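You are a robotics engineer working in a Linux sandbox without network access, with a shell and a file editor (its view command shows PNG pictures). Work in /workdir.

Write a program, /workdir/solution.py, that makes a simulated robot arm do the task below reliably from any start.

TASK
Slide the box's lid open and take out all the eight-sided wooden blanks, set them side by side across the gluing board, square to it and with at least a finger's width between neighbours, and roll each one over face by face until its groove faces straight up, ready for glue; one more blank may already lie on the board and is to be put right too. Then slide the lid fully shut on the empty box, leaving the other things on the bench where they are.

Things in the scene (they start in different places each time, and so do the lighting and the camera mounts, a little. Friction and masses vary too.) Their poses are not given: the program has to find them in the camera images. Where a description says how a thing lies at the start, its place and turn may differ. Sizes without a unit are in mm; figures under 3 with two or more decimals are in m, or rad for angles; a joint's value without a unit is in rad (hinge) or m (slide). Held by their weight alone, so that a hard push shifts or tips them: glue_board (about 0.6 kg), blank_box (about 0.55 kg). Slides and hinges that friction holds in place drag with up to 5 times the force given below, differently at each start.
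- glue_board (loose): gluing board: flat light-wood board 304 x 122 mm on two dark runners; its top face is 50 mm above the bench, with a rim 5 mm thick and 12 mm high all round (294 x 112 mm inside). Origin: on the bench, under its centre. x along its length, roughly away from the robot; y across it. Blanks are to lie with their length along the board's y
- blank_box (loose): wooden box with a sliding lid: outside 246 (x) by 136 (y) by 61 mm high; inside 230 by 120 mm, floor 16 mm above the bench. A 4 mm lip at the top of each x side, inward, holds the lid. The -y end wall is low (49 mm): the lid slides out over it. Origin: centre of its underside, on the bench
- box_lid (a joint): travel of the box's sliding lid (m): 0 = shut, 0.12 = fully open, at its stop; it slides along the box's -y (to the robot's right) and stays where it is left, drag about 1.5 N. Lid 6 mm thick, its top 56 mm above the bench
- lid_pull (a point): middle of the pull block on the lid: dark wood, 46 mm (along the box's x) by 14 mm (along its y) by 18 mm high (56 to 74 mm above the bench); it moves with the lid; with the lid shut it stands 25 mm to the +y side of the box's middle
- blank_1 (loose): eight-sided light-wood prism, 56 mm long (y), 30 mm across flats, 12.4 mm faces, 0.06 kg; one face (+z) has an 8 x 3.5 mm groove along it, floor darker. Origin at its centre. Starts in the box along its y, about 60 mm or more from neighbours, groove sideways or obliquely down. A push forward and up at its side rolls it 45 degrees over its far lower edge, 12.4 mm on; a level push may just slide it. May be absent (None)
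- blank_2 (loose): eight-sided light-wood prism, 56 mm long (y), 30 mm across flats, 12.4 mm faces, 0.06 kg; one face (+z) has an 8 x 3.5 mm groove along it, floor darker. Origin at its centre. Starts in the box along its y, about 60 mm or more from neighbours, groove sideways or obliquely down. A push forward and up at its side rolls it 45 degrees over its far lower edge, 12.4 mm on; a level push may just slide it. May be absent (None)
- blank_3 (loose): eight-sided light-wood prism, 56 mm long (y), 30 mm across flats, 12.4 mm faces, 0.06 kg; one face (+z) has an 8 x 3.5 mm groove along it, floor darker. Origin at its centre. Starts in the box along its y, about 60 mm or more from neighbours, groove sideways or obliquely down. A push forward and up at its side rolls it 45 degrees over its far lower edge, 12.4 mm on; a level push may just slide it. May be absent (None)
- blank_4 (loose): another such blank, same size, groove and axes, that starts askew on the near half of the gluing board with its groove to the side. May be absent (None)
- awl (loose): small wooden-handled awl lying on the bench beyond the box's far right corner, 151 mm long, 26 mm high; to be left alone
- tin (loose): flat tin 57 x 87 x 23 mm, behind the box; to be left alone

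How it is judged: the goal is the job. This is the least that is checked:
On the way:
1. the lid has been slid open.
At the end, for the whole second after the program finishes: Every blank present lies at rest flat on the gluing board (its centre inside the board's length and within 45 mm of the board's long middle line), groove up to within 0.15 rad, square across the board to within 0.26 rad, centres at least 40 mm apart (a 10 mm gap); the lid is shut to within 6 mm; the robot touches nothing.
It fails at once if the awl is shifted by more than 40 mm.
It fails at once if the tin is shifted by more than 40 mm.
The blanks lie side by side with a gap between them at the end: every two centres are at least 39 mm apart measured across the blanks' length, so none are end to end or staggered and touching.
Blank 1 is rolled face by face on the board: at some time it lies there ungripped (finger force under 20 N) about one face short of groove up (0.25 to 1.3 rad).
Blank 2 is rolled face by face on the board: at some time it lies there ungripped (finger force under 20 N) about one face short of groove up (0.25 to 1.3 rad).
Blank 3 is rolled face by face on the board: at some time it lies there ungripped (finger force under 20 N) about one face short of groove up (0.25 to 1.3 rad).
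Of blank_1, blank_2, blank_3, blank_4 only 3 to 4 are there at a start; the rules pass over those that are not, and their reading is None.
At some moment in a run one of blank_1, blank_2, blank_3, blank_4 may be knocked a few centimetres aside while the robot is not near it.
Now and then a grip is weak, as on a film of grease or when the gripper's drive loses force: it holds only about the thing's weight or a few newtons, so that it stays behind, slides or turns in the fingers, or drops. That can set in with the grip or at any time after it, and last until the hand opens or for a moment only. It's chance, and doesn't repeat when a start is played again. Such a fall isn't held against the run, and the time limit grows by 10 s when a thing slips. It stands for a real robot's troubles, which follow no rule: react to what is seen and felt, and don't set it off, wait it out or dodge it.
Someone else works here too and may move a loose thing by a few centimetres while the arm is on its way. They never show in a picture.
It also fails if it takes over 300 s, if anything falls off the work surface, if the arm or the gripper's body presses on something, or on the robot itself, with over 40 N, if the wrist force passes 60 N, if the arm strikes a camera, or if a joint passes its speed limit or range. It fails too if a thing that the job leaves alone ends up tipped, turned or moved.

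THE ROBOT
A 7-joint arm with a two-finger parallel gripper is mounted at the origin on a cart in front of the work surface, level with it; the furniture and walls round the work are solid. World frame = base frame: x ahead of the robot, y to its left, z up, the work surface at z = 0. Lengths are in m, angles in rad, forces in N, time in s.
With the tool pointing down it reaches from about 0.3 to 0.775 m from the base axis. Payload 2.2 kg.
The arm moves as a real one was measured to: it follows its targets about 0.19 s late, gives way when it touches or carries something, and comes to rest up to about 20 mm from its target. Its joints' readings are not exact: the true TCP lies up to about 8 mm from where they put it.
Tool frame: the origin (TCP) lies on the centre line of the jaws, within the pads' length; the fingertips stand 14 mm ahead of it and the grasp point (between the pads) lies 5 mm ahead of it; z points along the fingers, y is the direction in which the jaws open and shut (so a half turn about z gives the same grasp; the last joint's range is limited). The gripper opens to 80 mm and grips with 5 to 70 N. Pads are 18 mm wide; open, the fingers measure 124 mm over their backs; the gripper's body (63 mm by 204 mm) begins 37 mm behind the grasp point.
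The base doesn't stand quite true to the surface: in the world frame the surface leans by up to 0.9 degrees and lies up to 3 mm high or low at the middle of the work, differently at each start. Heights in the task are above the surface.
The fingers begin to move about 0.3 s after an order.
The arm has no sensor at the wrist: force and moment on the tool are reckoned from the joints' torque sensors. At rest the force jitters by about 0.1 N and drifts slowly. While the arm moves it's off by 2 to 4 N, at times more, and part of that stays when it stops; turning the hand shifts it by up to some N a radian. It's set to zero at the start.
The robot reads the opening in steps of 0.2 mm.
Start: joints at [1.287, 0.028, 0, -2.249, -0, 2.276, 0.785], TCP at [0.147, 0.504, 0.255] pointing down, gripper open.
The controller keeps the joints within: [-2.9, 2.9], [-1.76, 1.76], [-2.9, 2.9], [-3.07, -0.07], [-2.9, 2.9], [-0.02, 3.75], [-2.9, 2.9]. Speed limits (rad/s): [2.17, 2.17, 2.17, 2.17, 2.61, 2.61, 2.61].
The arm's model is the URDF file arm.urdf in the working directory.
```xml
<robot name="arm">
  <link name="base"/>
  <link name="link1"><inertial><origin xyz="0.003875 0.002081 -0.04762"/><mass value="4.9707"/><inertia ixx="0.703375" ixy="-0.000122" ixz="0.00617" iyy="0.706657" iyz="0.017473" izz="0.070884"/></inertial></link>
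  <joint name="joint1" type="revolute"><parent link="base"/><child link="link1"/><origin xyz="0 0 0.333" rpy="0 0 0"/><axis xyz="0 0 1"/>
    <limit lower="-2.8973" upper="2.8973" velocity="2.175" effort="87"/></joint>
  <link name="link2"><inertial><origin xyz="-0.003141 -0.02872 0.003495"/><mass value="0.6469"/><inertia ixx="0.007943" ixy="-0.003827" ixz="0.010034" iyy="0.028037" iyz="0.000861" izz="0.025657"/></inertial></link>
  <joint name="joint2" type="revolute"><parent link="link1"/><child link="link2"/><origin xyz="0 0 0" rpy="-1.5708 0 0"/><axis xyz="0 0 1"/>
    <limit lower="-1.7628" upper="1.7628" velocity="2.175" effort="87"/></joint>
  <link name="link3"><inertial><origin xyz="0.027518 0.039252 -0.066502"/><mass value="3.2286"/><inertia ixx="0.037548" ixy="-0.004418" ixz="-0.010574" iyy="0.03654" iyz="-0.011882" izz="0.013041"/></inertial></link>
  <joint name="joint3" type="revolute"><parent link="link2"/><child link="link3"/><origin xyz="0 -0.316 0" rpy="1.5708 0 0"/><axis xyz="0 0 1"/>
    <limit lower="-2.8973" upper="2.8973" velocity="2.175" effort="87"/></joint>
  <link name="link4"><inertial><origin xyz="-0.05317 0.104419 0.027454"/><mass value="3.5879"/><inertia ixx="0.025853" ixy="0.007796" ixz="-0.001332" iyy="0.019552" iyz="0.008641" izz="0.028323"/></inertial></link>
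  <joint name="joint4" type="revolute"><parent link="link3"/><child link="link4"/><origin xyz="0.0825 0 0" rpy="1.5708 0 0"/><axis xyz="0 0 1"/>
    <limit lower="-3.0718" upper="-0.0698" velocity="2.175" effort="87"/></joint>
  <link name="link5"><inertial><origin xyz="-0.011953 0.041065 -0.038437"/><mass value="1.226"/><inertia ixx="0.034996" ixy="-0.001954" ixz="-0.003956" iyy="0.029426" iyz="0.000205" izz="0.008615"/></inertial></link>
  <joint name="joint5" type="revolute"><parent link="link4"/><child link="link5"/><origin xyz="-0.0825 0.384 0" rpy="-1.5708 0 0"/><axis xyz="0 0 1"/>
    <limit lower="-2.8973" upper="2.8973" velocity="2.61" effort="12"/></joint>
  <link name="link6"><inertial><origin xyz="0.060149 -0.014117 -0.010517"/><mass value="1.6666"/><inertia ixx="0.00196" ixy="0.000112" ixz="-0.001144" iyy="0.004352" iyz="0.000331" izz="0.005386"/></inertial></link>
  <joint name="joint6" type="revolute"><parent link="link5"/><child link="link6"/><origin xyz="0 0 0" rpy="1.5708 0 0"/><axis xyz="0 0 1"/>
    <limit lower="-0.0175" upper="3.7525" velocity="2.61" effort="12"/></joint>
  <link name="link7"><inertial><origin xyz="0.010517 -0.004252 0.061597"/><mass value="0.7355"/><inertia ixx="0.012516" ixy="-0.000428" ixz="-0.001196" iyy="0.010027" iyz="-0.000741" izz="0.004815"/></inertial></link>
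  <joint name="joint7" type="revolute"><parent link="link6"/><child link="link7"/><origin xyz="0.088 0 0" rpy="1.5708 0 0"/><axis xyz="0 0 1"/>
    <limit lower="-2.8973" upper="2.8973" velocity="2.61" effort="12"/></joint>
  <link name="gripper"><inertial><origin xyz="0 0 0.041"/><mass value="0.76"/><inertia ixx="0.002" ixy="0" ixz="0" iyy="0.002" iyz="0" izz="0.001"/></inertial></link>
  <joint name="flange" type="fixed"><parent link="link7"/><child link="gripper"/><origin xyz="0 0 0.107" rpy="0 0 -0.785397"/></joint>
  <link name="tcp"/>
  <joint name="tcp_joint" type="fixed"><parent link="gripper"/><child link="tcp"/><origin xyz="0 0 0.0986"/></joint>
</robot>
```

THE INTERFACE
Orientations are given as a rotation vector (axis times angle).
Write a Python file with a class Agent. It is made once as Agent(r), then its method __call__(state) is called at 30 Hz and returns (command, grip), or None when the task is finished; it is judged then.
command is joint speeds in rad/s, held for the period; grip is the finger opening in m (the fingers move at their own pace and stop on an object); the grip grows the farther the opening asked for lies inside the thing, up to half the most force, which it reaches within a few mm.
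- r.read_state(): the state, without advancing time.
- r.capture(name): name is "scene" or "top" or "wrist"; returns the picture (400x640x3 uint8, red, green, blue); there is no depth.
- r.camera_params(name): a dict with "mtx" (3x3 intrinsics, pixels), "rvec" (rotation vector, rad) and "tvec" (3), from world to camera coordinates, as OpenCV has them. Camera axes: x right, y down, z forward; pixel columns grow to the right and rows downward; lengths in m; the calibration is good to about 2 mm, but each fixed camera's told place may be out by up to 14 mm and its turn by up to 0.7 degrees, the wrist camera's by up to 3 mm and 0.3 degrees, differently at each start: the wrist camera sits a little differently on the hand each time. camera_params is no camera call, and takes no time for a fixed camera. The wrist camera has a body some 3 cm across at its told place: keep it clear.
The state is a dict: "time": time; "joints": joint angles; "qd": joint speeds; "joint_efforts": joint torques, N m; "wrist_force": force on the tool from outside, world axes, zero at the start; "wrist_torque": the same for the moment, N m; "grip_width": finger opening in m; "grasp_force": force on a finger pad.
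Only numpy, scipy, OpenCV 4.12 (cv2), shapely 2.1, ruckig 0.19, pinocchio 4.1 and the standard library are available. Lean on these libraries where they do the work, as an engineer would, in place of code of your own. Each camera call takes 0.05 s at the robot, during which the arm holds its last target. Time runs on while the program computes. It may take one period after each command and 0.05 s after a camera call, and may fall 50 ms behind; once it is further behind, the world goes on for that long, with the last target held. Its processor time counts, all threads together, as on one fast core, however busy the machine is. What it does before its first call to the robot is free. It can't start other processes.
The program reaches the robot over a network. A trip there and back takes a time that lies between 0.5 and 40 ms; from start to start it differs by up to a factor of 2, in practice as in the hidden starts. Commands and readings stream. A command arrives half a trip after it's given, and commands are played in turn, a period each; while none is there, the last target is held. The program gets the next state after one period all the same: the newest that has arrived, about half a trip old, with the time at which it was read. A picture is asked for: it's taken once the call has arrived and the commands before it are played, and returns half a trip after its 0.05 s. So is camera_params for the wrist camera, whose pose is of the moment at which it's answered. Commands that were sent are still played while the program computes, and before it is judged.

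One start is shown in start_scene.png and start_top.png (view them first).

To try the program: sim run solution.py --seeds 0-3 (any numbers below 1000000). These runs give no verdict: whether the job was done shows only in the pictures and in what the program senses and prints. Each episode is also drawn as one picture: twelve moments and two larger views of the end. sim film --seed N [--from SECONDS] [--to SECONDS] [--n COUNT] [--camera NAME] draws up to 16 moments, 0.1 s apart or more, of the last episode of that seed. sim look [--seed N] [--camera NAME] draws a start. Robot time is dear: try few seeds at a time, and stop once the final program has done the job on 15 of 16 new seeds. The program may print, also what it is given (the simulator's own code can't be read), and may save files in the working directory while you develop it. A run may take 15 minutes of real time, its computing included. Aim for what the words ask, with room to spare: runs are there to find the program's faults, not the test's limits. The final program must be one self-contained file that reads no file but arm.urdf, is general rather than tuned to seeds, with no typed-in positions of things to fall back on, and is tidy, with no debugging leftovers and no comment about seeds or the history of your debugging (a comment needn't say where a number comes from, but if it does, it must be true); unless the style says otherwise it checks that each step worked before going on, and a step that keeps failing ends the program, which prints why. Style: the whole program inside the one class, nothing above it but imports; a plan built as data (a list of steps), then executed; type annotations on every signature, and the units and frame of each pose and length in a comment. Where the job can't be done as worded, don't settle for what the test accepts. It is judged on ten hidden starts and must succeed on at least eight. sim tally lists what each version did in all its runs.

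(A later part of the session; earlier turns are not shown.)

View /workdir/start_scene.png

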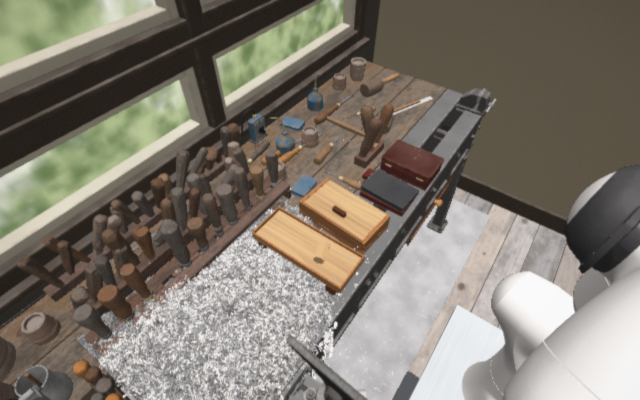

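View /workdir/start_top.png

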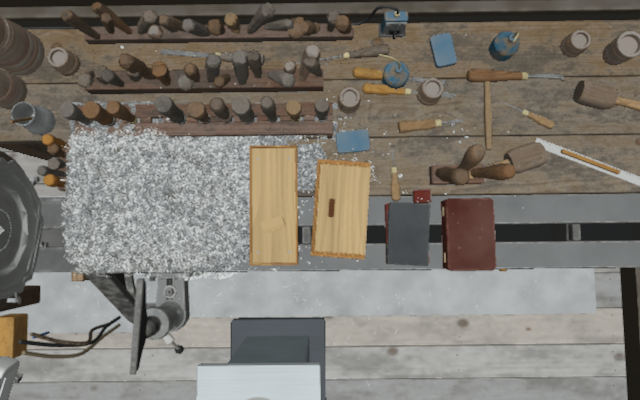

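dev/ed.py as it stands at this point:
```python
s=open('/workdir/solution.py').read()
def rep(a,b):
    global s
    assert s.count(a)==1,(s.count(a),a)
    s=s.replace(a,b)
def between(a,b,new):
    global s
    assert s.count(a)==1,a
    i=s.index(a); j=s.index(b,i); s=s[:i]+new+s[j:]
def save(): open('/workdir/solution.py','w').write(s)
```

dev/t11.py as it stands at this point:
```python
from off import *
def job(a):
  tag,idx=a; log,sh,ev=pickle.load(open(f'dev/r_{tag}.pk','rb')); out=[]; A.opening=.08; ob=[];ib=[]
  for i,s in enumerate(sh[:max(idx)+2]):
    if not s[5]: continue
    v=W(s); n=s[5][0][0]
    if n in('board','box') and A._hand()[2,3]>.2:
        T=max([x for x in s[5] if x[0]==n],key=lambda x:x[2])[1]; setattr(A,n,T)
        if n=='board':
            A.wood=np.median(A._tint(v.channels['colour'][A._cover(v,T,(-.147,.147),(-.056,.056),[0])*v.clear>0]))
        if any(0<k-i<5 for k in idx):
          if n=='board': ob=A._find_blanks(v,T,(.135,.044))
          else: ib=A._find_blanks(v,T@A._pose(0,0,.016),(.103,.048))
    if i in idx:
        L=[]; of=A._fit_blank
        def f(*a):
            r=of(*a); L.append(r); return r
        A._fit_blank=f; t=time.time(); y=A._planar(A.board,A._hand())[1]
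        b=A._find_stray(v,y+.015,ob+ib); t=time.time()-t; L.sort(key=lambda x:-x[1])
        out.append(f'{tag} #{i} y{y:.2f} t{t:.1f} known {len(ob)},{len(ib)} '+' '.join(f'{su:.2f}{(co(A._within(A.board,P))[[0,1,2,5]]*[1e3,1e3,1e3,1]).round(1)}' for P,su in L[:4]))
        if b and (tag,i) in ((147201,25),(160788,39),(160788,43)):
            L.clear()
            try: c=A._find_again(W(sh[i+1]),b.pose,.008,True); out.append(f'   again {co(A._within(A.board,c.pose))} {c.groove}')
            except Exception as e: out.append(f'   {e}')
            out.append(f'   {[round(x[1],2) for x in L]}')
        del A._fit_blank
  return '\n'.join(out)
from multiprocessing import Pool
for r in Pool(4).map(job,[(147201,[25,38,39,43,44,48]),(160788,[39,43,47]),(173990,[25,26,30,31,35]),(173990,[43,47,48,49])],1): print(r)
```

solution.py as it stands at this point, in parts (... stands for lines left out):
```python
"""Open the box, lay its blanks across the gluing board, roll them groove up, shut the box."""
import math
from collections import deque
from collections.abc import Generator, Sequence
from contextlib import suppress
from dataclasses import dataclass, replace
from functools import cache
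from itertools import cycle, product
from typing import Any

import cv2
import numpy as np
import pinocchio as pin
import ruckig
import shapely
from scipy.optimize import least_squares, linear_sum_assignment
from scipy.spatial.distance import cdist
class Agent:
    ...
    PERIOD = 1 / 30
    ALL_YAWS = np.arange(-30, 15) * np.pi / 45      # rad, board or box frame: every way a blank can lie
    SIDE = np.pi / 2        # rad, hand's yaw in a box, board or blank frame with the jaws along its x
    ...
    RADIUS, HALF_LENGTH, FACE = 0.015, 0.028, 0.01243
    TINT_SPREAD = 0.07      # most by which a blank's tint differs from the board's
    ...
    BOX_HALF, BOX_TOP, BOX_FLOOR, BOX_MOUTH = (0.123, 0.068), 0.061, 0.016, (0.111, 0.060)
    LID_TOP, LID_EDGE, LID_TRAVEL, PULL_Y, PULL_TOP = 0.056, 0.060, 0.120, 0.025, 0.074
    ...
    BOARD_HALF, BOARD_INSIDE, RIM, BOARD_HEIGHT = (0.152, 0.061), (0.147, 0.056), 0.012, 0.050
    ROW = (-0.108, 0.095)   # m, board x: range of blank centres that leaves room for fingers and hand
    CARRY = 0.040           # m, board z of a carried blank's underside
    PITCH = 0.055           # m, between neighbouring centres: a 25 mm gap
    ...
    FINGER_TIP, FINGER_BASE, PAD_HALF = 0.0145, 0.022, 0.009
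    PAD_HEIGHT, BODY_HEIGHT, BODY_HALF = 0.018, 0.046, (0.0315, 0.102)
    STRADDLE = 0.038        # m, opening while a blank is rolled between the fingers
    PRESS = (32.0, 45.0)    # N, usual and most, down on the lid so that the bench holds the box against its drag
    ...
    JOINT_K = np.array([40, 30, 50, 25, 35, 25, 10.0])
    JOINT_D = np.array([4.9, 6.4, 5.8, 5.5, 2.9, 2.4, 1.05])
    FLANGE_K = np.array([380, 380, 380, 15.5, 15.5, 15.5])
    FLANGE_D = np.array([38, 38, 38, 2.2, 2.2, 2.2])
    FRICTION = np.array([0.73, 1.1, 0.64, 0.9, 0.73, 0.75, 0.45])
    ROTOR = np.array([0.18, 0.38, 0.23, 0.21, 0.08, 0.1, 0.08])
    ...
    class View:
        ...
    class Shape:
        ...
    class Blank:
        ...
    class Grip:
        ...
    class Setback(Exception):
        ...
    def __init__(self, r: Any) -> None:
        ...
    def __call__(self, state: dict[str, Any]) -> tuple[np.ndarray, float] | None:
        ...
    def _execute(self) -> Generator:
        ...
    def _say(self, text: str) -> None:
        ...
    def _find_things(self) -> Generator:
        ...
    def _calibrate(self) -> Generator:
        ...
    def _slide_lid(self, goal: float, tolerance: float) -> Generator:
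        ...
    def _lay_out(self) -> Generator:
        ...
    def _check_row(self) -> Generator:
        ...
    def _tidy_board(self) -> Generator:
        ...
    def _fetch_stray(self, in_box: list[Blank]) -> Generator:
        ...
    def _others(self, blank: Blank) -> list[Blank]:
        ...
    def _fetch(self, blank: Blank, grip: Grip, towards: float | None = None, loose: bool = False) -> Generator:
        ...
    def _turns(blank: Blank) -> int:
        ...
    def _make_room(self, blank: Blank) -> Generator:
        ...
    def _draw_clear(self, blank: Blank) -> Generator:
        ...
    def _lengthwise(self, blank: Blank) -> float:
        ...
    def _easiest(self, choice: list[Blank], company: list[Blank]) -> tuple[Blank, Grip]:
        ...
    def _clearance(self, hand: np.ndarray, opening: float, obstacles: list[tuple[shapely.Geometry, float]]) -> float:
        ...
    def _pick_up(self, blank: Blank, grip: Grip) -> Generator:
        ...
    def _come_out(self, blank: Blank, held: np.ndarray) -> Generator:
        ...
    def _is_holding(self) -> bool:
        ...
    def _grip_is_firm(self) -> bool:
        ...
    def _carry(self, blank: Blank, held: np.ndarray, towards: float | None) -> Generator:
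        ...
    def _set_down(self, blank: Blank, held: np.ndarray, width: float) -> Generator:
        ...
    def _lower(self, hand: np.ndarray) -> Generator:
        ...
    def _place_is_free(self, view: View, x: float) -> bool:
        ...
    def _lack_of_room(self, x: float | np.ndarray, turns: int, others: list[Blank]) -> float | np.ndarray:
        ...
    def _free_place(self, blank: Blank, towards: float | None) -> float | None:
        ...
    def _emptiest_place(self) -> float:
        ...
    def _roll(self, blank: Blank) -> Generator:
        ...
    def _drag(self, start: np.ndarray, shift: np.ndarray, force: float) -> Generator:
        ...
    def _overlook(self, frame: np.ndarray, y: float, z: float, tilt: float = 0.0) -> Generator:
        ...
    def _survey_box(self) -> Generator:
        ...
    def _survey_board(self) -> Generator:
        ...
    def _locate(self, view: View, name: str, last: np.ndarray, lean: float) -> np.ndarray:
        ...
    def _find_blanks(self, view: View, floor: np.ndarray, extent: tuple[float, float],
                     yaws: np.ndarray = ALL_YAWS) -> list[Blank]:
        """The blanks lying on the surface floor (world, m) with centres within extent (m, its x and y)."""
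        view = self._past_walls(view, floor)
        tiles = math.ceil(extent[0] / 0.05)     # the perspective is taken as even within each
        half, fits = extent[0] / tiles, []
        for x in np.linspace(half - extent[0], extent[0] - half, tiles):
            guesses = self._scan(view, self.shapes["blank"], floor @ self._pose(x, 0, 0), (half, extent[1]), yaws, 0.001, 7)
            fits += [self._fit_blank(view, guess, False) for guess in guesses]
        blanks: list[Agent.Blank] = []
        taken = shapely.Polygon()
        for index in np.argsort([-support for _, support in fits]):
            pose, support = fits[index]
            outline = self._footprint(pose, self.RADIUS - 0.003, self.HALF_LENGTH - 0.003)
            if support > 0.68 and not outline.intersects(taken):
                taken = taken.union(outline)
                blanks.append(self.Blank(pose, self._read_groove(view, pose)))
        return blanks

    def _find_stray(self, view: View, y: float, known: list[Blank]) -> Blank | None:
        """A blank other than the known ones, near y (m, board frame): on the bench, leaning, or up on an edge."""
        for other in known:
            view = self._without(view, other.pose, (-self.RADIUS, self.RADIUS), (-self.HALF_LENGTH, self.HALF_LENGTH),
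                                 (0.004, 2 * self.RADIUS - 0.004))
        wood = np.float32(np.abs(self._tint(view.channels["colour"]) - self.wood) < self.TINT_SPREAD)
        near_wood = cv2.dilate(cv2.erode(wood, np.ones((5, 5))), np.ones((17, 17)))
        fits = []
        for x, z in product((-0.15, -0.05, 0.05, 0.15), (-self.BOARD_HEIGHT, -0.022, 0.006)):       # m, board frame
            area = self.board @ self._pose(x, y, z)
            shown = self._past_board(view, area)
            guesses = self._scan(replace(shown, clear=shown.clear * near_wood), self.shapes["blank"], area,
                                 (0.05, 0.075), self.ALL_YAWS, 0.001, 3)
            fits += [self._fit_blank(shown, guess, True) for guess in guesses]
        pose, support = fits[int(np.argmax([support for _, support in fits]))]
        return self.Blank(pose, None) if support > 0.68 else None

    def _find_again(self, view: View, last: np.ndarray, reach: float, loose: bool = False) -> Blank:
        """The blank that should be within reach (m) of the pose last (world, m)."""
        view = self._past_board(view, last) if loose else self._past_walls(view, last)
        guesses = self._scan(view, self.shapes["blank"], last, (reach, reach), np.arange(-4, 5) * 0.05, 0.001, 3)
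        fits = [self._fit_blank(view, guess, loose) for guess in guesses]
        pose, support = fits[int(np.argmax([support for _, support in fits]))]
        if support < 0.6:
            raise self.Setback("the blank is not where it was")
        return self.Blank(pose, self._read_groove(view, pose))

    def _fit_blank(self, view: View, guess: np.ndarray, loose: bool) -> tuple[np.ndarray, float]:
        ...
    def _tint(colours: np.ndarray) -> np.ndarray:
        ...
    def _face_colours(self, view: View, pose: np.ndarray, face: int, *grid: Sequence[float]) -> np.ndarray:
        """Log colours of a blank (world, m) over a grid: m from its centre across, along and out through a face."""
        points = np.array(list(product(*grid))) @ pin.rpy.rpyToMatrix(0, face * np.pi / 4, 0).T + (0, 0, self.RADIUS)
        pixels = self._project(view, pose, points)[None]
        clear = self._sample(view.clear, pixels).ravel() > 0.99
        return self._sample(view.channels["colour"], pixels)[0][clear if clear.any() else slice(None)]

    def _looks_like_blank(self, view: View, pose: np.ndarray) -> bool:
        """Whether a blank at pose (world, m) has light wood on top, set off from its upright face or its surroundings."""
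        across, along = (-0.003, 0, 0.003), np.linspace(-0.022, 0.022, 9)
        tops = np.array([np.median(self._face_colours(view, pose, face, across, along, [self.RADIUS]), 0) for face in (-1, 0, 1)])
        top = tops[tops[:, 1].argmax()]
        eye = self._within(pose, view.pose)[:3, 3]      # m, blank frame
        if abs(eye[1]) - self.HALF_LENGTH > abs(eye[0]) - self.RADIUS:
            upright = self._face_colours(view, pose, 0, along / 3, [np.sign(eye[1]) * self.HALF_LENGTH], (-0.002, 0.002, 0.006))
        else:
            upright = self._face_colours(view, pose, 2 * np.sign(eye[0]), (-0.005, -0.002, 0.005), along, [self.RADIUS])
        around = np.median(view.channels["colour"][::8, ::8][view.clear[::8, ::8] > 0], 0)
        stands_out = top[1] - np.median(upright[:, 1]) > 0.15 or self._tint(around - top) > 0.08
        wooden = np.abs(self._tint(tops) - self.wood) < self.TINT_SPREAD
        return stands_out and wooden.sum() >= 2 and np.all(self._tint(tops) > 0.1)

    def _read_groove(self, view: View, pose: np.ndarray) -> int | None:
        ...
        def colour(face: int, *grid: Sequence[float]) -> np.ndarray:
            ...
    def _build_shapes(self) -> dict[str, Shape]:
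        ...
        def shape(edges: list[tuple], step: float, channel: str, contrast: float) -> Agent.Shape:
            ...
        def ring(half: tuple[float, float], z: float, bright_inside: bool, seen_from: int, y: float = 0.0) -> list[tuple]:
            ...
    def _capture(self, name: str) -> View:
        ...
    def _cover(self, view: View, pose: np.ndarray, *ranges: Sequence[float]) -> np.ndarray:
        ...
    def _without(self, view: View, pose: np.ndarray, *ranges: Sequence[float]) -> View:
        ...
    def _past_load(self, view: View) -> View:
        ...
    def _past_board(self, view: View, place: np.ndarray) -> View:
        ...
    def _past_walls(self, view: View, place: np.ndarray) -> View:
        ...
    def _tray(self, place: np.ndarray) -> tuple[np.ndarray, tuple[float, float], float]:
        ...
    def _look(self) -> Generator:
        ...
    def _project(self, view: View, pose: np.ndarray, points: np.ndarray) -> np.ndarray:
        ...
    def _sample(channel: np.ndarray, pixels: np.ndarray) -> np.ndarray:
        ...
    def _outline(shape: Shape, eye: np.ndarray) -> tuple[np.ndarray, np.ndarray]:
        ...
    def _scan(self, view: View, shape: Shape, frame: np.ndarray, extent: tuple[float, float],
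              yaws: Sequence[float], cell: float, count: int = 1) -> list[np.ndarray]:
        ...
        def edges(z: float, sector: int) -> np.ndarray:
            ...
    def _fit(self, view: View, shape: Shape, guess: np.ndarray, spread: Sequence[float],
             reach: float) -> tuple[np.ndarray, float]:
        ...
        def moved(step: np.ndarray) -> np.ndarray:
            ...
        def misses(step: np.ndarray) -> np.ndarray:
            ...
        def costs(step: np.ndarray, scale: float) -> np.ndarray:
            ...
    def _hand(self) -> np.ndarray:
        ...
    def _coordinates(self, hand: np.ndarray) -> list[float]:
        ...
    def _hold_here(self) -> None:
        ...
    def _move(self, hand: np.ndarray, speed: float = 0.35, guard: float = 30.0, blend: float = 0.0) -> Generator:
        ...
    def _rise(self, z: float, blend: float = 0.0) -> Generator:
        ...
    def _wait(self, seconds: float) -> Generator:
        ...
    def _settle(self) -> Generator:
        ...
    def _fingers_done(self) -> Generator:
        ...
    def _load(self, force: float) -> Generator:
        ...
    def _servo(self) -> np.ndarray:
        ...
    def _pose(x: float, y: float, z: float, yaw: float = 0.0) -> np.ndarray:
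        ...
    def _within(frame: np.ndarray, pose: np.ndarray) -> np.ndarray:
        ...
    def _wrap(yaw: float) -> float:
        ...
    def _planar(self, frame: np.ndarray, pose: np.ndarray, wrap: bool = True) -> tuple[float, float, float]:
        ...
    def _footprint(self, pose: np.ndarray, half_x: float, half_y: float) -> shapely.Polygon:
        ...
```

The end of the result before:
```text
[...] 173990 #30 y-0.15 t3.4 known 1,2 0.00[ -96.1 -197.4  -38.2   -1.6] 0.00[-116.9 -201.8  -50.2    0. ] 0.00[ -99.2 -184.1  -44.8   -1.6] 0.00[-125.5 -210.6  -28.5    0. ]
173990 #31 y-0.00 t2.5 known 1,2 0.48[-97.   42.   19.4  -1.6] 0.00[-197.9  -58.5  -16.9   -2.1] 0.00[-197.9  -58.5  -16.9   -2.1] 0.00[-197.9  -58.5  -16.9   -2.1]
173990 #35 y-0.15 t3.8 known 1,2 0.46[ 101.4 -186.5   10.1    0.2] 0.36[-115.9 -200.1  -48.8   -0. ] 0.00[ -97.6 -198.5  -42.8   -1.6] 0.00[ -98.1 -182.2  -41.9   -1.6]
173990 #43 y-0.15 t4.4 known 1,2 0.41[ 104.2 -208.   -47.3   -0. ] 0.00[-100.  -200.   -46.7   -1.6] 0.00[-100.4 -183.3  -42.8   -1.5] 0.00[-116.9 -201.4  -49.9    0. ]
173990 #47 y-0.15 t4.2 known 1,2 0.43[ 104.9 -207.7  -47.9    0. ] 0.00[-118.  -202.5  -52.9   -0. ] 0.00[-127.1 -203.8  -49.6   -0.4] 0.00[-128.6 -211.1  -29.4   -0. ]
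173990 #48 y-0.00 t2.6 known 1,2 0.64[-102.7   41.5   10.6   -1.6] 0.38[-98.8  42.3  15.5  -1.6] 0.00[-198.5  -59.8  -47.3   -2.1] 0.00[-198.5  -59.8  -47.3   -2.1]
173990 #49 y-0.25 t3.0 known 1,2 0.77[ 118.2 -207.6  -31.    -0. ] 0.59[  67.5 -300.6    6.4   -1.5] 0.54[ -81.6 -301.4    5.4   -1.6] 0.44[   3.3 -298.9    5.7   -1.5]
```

```bash
cd /workdir && cat > dev/e14.py <<'E'
from ed import *
between('''        around = np.median(view.channels["colour"][::8''','''        wooden = ''','''        turns = np.arange(24) * np.pi / 12
        ring = np.c_[np.cos(turns) * 0.026, np.sin(turns) * 0.042, np.full(24, self.RADIUS)]      # m, blank frame
        around = self._colours(view, pose, ring)
        stands_out = (top[1] - np.median(upright[:, 1]) > 0.15
                      or np.median(np.abs(self._tint(around - top))) > self.TINT_SPREAD)
''')
between('''        pixels = self._project(view, pose, points)[None]
        clear =''','''    def _looks_like_blank''','''        return self._colours(view, pose, points)

    def _colours(self, view: View, pose: np.ndarray, points: np.ndarray) -> np.ndarray:
        """Log colours at points (m) in the frame pose (world, m), leaving out hidden ones unless all are."""
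        pixels = self._project(view, pose, points)[None]
        clear = self._sample(view.clear, pixels).ravel() > 0.99
        return self._sample(view.channels["colour"], pixels)[0][clear if clear.any() else slice(None)]

''')
between('''        fits = []
        for x, z in product((-0.15''','''    def _find_again''','''        for z in (-self.BOARD_HEIGHT, 0.006, -0.022):       # m, board frame
            shown, fits = self._past_board(view, self.board @ self._pose(0, y, z)), []
            for x in (-0.15, -0.05, 0.05, 0.15):
                guesses = self._scan(replace(shown, clear=shown.clear * near_wood), self.shapes["blank"],
                                     self.board @ self._pose(x, y, z), (0.05, 0.075), self.ALL_YAWS, 0.001, 3)
                fits += [self._fit_blank(shown, guess, True) for guess in guesses]
            pose, support = max(fits, key=itemgetter(1))
            if support > 0.68:
                return self.Blank(pose, None)
        return None

''')
rep('''        fits = [self._fit_blank(view, guess, loose) for guess in guesses]
        pose, support = fits[int(np.argmax([support for _, support in fits]))]
''','''        pose, support = max((self._fit_blank(view, guess, loose) for guess in guesses), key=itemgetter(1))
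''')
rep('''        for index in np.argsort([-support for _, support in fits]):
            pose, support = fits[index]
''','''        for pose, support in sorted(fits, key=itemgetter(1), reverse=True):
''')
rep('from itertools import cycle, product\n','from itertools import cycle, product\nfrom operator import itemgetter\n')
rep('''            view = self._without(view, other.pose, (-self.RADIUS, self.RADIUS), (-self.HALF_LENGTH, self.HALF_LENGTH),
                                 (0.004, 2 * self.RADIUS - 0.004))''','''            x, length = self.RADIUS + 0.002, self.HALF_LENGTH + 0.002       # m
            view = self._without(view, other.pose, (-x, x), (-length, length), (0, 2 * self.RADIUS))''')
save()
E
cd dev && python e14.py && cd .. && python dev/t11.py | sed 's/np.float64//g'
sed -i "s/setattr(A,n,T)$/setattr(A,n,T)\n        if n=='board': A.wood=np.median(A._tint(v.channels['colour'][A._cover(v,T,(-.147,.147),(-.056,.056),[0])*v.clear>0]))/" dev/t6.py; python dev/t6.py dev/r_*.pk dev/old/r_*.pk
```

```text
147201 #25 y-0.15 t1.3 known 1,2 0.92[ -54.1 -115.3  -50.3   -0.1] 0.64[ -53.  -127.2  -38.8   -0. ] 0.52[ -59.5 -112.   -28.6   -0. ] 0.00[-104.3 -172.5  -46.7   -1.6]
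   again [-0.0539 -0.1121 -0.0512  0.      0.     -0.0546] 1
   [(0.96), (0.96), (1.0)]
147201 #38 y-0.15 t3.7 known 2,1 0.00[-103.6 -172.4  -46.2   -1.6] 0.00[-155.9 -197.2  -49.5    0. ] 0.00[-121.3 -187.6  -51.     0. ] 0.00[  -5.7 -159.4  -47.    -1.6]
147201 #39 y-0.00 t3.6 known 2,1 1.00[-10.8 -63.7 -17.2  -0. ] 0.59[-120.1   27.5    4.4    0. ] 0.51[-100.6   41.7   14.    -1.6] 0.51[-99.9  41.9  15.9  -1.6]
147201 #43 y-0.15 t3.6 known 2,1 0.42[ -1.6 -73.9   4.6  -1.6] 0.42[ -1.6 -73.9   4.6  -1.6] 0.00[-104.9 -172.6  -46.    -1.6] 0.00[-120.9 -187.8  -46.2   -0. ]
147201 #44 y-0.00 t3.4 known 2,1 0.88[-11.5 -63.6 -15.9  -0. ] 0.60[-120.2   27.3    4.1    0. ] 0.59[97.2 41.3 14.  -1.6] 0.56[-98.7  41.6  16.4  -1.6]
147201 #48 y-0.15 t4.5 known 2,1 0.60[-17.5 -93.1 -41.5  -0.3] 0.47[ -1.8 -72.9   3.2  -1.6] 0.35[-110.1 -172.5    8.4   -0. ] 0.00[-104.9 -172.4  -46.4   -1.6]
160788 #39 y-0.15 t1.4 known 2,0 1.00[-68.  -88.3 -50.7   0.3] 0.65[-64.8 -99.4 -50.5   0.3] 0.37[ 122.5 -205.8  -53.9    0.1] 0.00[-95.8 -78.6 -29.6  -1.5]
   again [-0.0683 -0.0845 -0.0522  0.      0.      0.2849] None
   [(0.65), (1.0), (0.67)]
160788 #43 y-0.15 t1.4 known 2,0 0.94[-67.8 -88.4 -49.7   0.3] 0.65[-64.8 -99.4 -50.3   0.3] 0.27[ 120.5 -197.1  -51.2    0.1] 0.25[   1.4 -191.2  -67.8   -1.6]
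   again [-0.0682 -0.0847 -0.0519  0.      0.      0.2839] None
   [(0.78), (0.54), (1.0)]
160788 #47 y-0.15 t1.4 known 2,0 0.94[-67.7 -88.3 -50.2   0.3] 0.65[-64.8 -98.4 -49.8   0.3] 0.00[-96.  -78.6 -30.7  -1.5] 0.00[-99.9 -89.9 -52.9  -1.2]
173990 #25 y-0.15 t0.9 known 1,2 0.86[ -13.3 -103.5  -51.3    0.2] 0.58[-16.  -93.2 -55.2   0.2] 0.55[ -11.7 -112.9  -52.8    0.2] 0.36[ 105.6 -201.   -50.5   -0.1]
173990 #26 y-0.00 t2.6 known 1,2 0.64[117.1  27.8  15.   -0. ] 0.60[97.2 41.2 13.8 -1.6] 0.50[98.7 40.8 10.9 -1.6] 0.49[-16.8 -52.2 -12.2   0.2]
173990 #30 y-0.15 t0.8 known 1,2 0.94[ -13.3 -102.7  -50.1    0.2] 0.44[ 104.7 -208.9  -48.    -0. ] 0.42[-16.1 -90.8 -53.4   0.2] 0.36[ -10.8 -111.9  -46.4    0.2]
173990 #31 y-0.00 t3.0 known 1,2 0.65[119.9  28.5  11.3  -0. ] 0.63[98.6 41.8 11.4 -1.6] 0.63[98.6 41.8 11.4 -1.6] 0.57[-15.2 -62.  -30.1   0.2]
173990 #35 y-0.15 t1.3 known 1,2 1.00[ -13.3 -102.7  -52.4    0.2] 0.55[ -11.  -112.7  -50.1    0.2] 0.49[-15.7 -91.2 -54.2   0.2] 0.43[ 104.3 -207.   -47.9   -0. ]
173990 #43 y-0.15 t1.4 known 1,2 1.00[ -13.3 -103.4  -52.9    0.2] 0.45[ 104.3 -208.1  -47.5   -0. ] 0.37[ -11.  -113.8  -52.4    0.2] 0.35[-16.4 -89.  -53.5   0.2]
173990 #47 y-0.15 t1.4 known 1,2 0.95[ -13.2 -102.6  -49.9    0.2] 0.64[-15.6 -92.9 -53.9   0.2] 0.44[ 105.1 -207.9  -48.5    0. ] 0.36[ -10.1 -118.5  -52.4    0.2]
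173990 #48 y-0.00 t4.0 known 1,2 0.64[-102.7   41.5   10.6   -1.6] 0.59[118.7  28.5  12.1  -0. ] 0.50[98.5 41.8 11.5 -1.6] 0.50[98.5 41.8 11.5 -1.6]
173990 #49 y-0.25 t1.4 known 1,2 0.71[ 103.4 -279.4  -49.5   -0. ] 0.56[  87.1 -295.1  -49.3   -1.6] 0.27[ -86.2 -292.5  -42.3   -1.6] 0.00[-117.6 -280.5  -50.2    0.1]
multiprocessing.pool.RemoteTraceback: 
"""
Traceback (most recent call last):
  File "/workdir/dev/t6.py", line 12, in job
    if n=='box' and A._planar(T,[x for x in s[5] if x[0]=='lid'][0][1])[1]>-.1: continue
                                ~~~~~~~~~~~~~~~~~~~~~~~~~~~~~~~~^^^
IndexError: list index out of range
"""

The above exception was the direct cause of the following exception:

Traceback (most recent call last):
  File "/workdir/dev/t6.py", line 32, in <module>
    for r in Pool(4).map(job,sys.argv[1:],1): print(r)
             ~~~~~~~~~~~^^^^^^^^^^^^^^^^^^^^
IndexError: list index out of range
```

```bash
cd /workdir && cat > dev/e15.py <<'E'
from ed import *
rep('''            if support > 0.68:
                return self.Blank(pose, None)''','''            if support > 0.75:
                return self.Blank(pose, None)''')
save()
E
cd dev && python e15.py; cd ..; sed -i "s/if n=='box' and A._planar(T,\[x for x in s\[5\] if x\[0\]=='lid'\]\[0\]\[1\])\[1\]>-.1: continue/if n=='box' and max([A._planar(T,x[1])[1] for x in s[5] if x[0]=='lid'],default=0)>-.1: continue/" dev/t6.py; python dev/t6.py dev/r_*.pk dev/old/r_*.pk dev/old/n_*.pk
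```

```text
dev/r_147201.pk t1.10
 1a:-2 10x:??? 11a:-2 17a:0 20a:0 21x:??? 23a:0 24x:?? 30a:00 31x:?? 33a:00 34x:?? 36a:00 37x:? 41a:00 42x:? 46a:00 47x:? 50a:00 51x:? 54a:00 55x:? 58a:00 59x:? 62a:00 63x:? 67a:-10 72a:00 73x:? 77a:00 78x:?
 true [((0.81), 17, 0), ((0.83), 30, 0), ((0.83), 41, 0), ((0.83), 46, 0), ((0.83), 67, 0)] maxrank 1
 false [((0.34), 72), ((0.38), 72), ((0.38), 77), ((0.41), 77)]
 close 14:-2/0.88 16:0/0.88 18:0/0.71 29:0/0.88 40:FAIL/0.47 45:FAIL/0.55 53:FAIL/-0.14 66:FAIL/0.00 76:FAIL/0.00
dev/r_160788.pk t1.10
 1a:-2 10x:?? 11a:-2 17a:0 18x:?? 21a:-30 28a:00 29x:? 31a:00 32x:1 34a:00 35x:1 37a:00 38x: 41a:00 42x: 45a:00 46x: 49a:00 50x: 53a:00 54x: 57a:00 58x: 61a:00 62x: 65a:00 66x: 69a:00 70x:
 true [((0.84), 18, 1), ((0.85), 10, 1), ((0.87), 28, 0), ((0.87), 37, 0), ((0.87), 41, 0)] maxrank 1
 false [((0.4), 69), ((0.42), 61), ((0.43), 65), ((0.46), 57)]
 close 19:None/0.62 36:1/0.89
dev/r_166776.pk t1.28
 1a:-2
 true [((0.83), 1, 0)] maxrank 0
 false [(0.0, 1), (0.0, 1), (0.0, 1), (0.0, 1)]
 close 
dev/r_173990.pk t1.19
 1a:-2 10x:??? 11a:-2 17a:0 18x:??? 20a:0 21x:??? 23a:0 24x:?? 28a:0 29x:?? 33a:0 34x:?? 37a:0 38x:?? 41a:0 42x:?? 45a:0 46x:?? 51a:0 52x:?? 55a:0 56x:??
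 true [((0.87), 23, 0), ((0.88), 28, 0), ((0.88), 33, 0), ((0.88), 37, 0), ((0.88), 51, 0)] maxrank 1
 false [((0.51), 17), ((0.52), 20), ((0.54), 23), ((0.56), 20)]
 close 27:FAIL/0.00 32:FAIL/0.00 50:FAIL/-0.39 59:FAIL/0.00
dev/old/r_140470.pk t1.16
 1a:-2 6x:??? 7a:-2 13a:0 14x:??? 20a:00 21x:?? 28a:000 31a:000 32x:? 36a:000 37x:? 41a:000 42x:? 49a:0000 50x: 51x: 54a:0000
 true [((0.83), 6, 0), ((0.83), 37, 0), ((0.83), 54, 1), ((0.88), 28, 5), ((0.88), 31, 1)] maxrank 5
 false [((0.45), 20), ((0.45), 36), ((0.45), 49), ((0.46), 36)]
 close 
dev/old/r_142628.pk t1.16
 1a:-2 6x:??? 7a:? 8x:??? 13a:?-2 14x:?? 17a:?-2 18x:?? 21a:?-2 22x:?? 25a:?-2 26x:??
 true [((0.81), 6, 0), ((0.81), 14, 0), ((0.86), 8, 0), ((0.86), 8, 0), ((0.86), 18, 0)] maxrank 1
 false [(0.0, 26), (0.0, 26), (0.0, 26), (0.0, 26)]
 close 
dev/old/r_145464.pk t1.12
 1a:-2 6x:?? 7a:? 13a:0 14x:?? 20a:00 21x:? 23a:00 24x:? 31a:000 32x: 33x: 36a:000
 true [((0.84), 6, 0), ((0.84), 36, 0), ((0.87), 13, 0), ((0.87), 20, 0), ((0.87), 31, 0)] maxrank 0
 false [(0.0, 36), (0.0, 36), ((0.17), 33), ((0.2), 33)]
 close 22:None/0.99
dev/old/r_147056.pk t1.06
 1a:-2 6x:??? 7a:-2 13a:0 14x:??? 21a:00 22x:?? 29a:000 30x:? 32a:000 33x:? 39a:0000 40x: 43a:0000 44x: 46a:0000 47x: 50a:0000 51x: 53a:0000 54x: 57a:0000 58x:
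 true [((0.83), 46, 1), ((0.83), 53, 1), ((0.87), 29, 0), ((0.87), 32, 0), ((0.87), 39, 0)] maxrank 1
 false [((0.44), 39), ((0.44), 43), ((0.44), 57), ((0.47), 29)]
 close 31:None/0.91 42:FAIL/-0.25 45:FAIL/0.00 49:FAIL/-0.39 52:FAIL/0.00 56:FAIL/-0.39 60:FAIL/-0.23
dev/old/r_149217.pk t1.05
 1a:-2 6x:??? 7a:? 8x:??? 10a:? 11x:??? 15a:?-3 22a:0? 23x:?? 28a:-20 33a:1-2
 true [((0.81), 6, 0), ((0.82), 33, 0), ((0.83), 8, 0), ((0.83), 11, 0), ((0.83), 28, 0)] maxrank 0
 false [(0.0, 33), (0.0, 33), (0.0, 33), (0.0, 33)]
 close 16:-3/0.88
dev/old/r_161369.pk t1.19
 1a:? 6x:??? 7a:-2 13a:0 14x:??? 21a:00 24a:00 25x:?? 31a:000 32x:? 39a:0000 40x: 41x: 44a:0000
 true [((0.83), 21, 0), ((0.83), 31, 0), ((0.83), 39, 0), ((0.83), 44, 0), ((0.84), 6, 0)] maxrank 1
 false [(0.0, 41), (0.0, 41), (0.0, 44), ((0.31), 21)]
 close 
dev/old/r_190176.pk t1.18
 1a:-2 6x:??? 7a:? 13a:0 14x:??? 21a:00 22x:?? 29a:000 30x:? 32a:000 33x:? 35a:000 36x:? 38a:000 39x:? 44a:0010 49a:0000 50x: 51x: 54a:0000
 true [((0.81), 21, 0), ((0.81), 22, 0), ((0.81), 30, 0), ((0.81), 54, 0), ((0.82), 44, 0)] maxrank 5
 false [((0.4), 44), ((0.42), 38), ((0.49), 49), ((0.5), 32)]
 close 
dev/old/n_r_142628.pk t1.15
 1a:-2 6x:??? 7a:-2 8x:??? 12a:-2-3 14a:-2-3 16a:-3-2 18a:-3-2 20a:-3-2
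 true [((0.81), 8, 0), ((0.81), 18, 0), ((0.81), 20, 0), ((0.84), 7, 0), ((0.85), 8, 0)] maxrank 4
 false [(0.0, 20), (0.0, 20), (0.0, 20), (0.0, 20)]
 close 9:-3/0.88 13:-3/0.88 15:-3/0.88 17:-3/0.88 19:-3/0.88 21:-3/0.88
dev/old/n_r_149217.pk t0.84
 1a:-2 6x:??? 7a:-2 13a:0 14x:??? 21a:00 22x:?? 29a:000 32a:000 33x:? 37a:000 38x:? 42a:000 43x:? 47a:000 48x:? 52a:000 53x:? 57a:000 58x:? 62a:000 63x:? 67a:000 68x:? 72a:000 73x:? 77a:000 78x:? 82a:000
 true [((0.81), 21, 0), ((0.81), 29, 0), ((0.81), 42, 0), ((0.82), 32, 0), ((0.82), 57, 0)] maxrank 1
 false [((0.41), 13), ((0.43), 21), ((0.44), 13), ((0.47), 21)]
 close 18:-2/0.88
dev/old/n_r_161247.pk t0.79
 1a: 6x: 7a:
 true [] maxrank 0
 false [(0.0, 7), (0.0, 7), ((0.29), 7), ((0.44), 1)]
 close 8:FAIL/0.25
dev/old/n_r_181786.pk t0.98
 1a:-2 8x:??? 10x:??? 11a:-2 16a:-1 20a:-1 24a:-1 28a:-1 32a:-1
 true [((0.83), 20, 0), ((0.83), 24, 0), ((0.83), 28, 0), ((0.83), 32, 0), ((0.87), 16, 0)] maxrank 0
 false [(0.0, 32), (0.0, 32), (0.0, 32), (0.0, 32)]
 close
```

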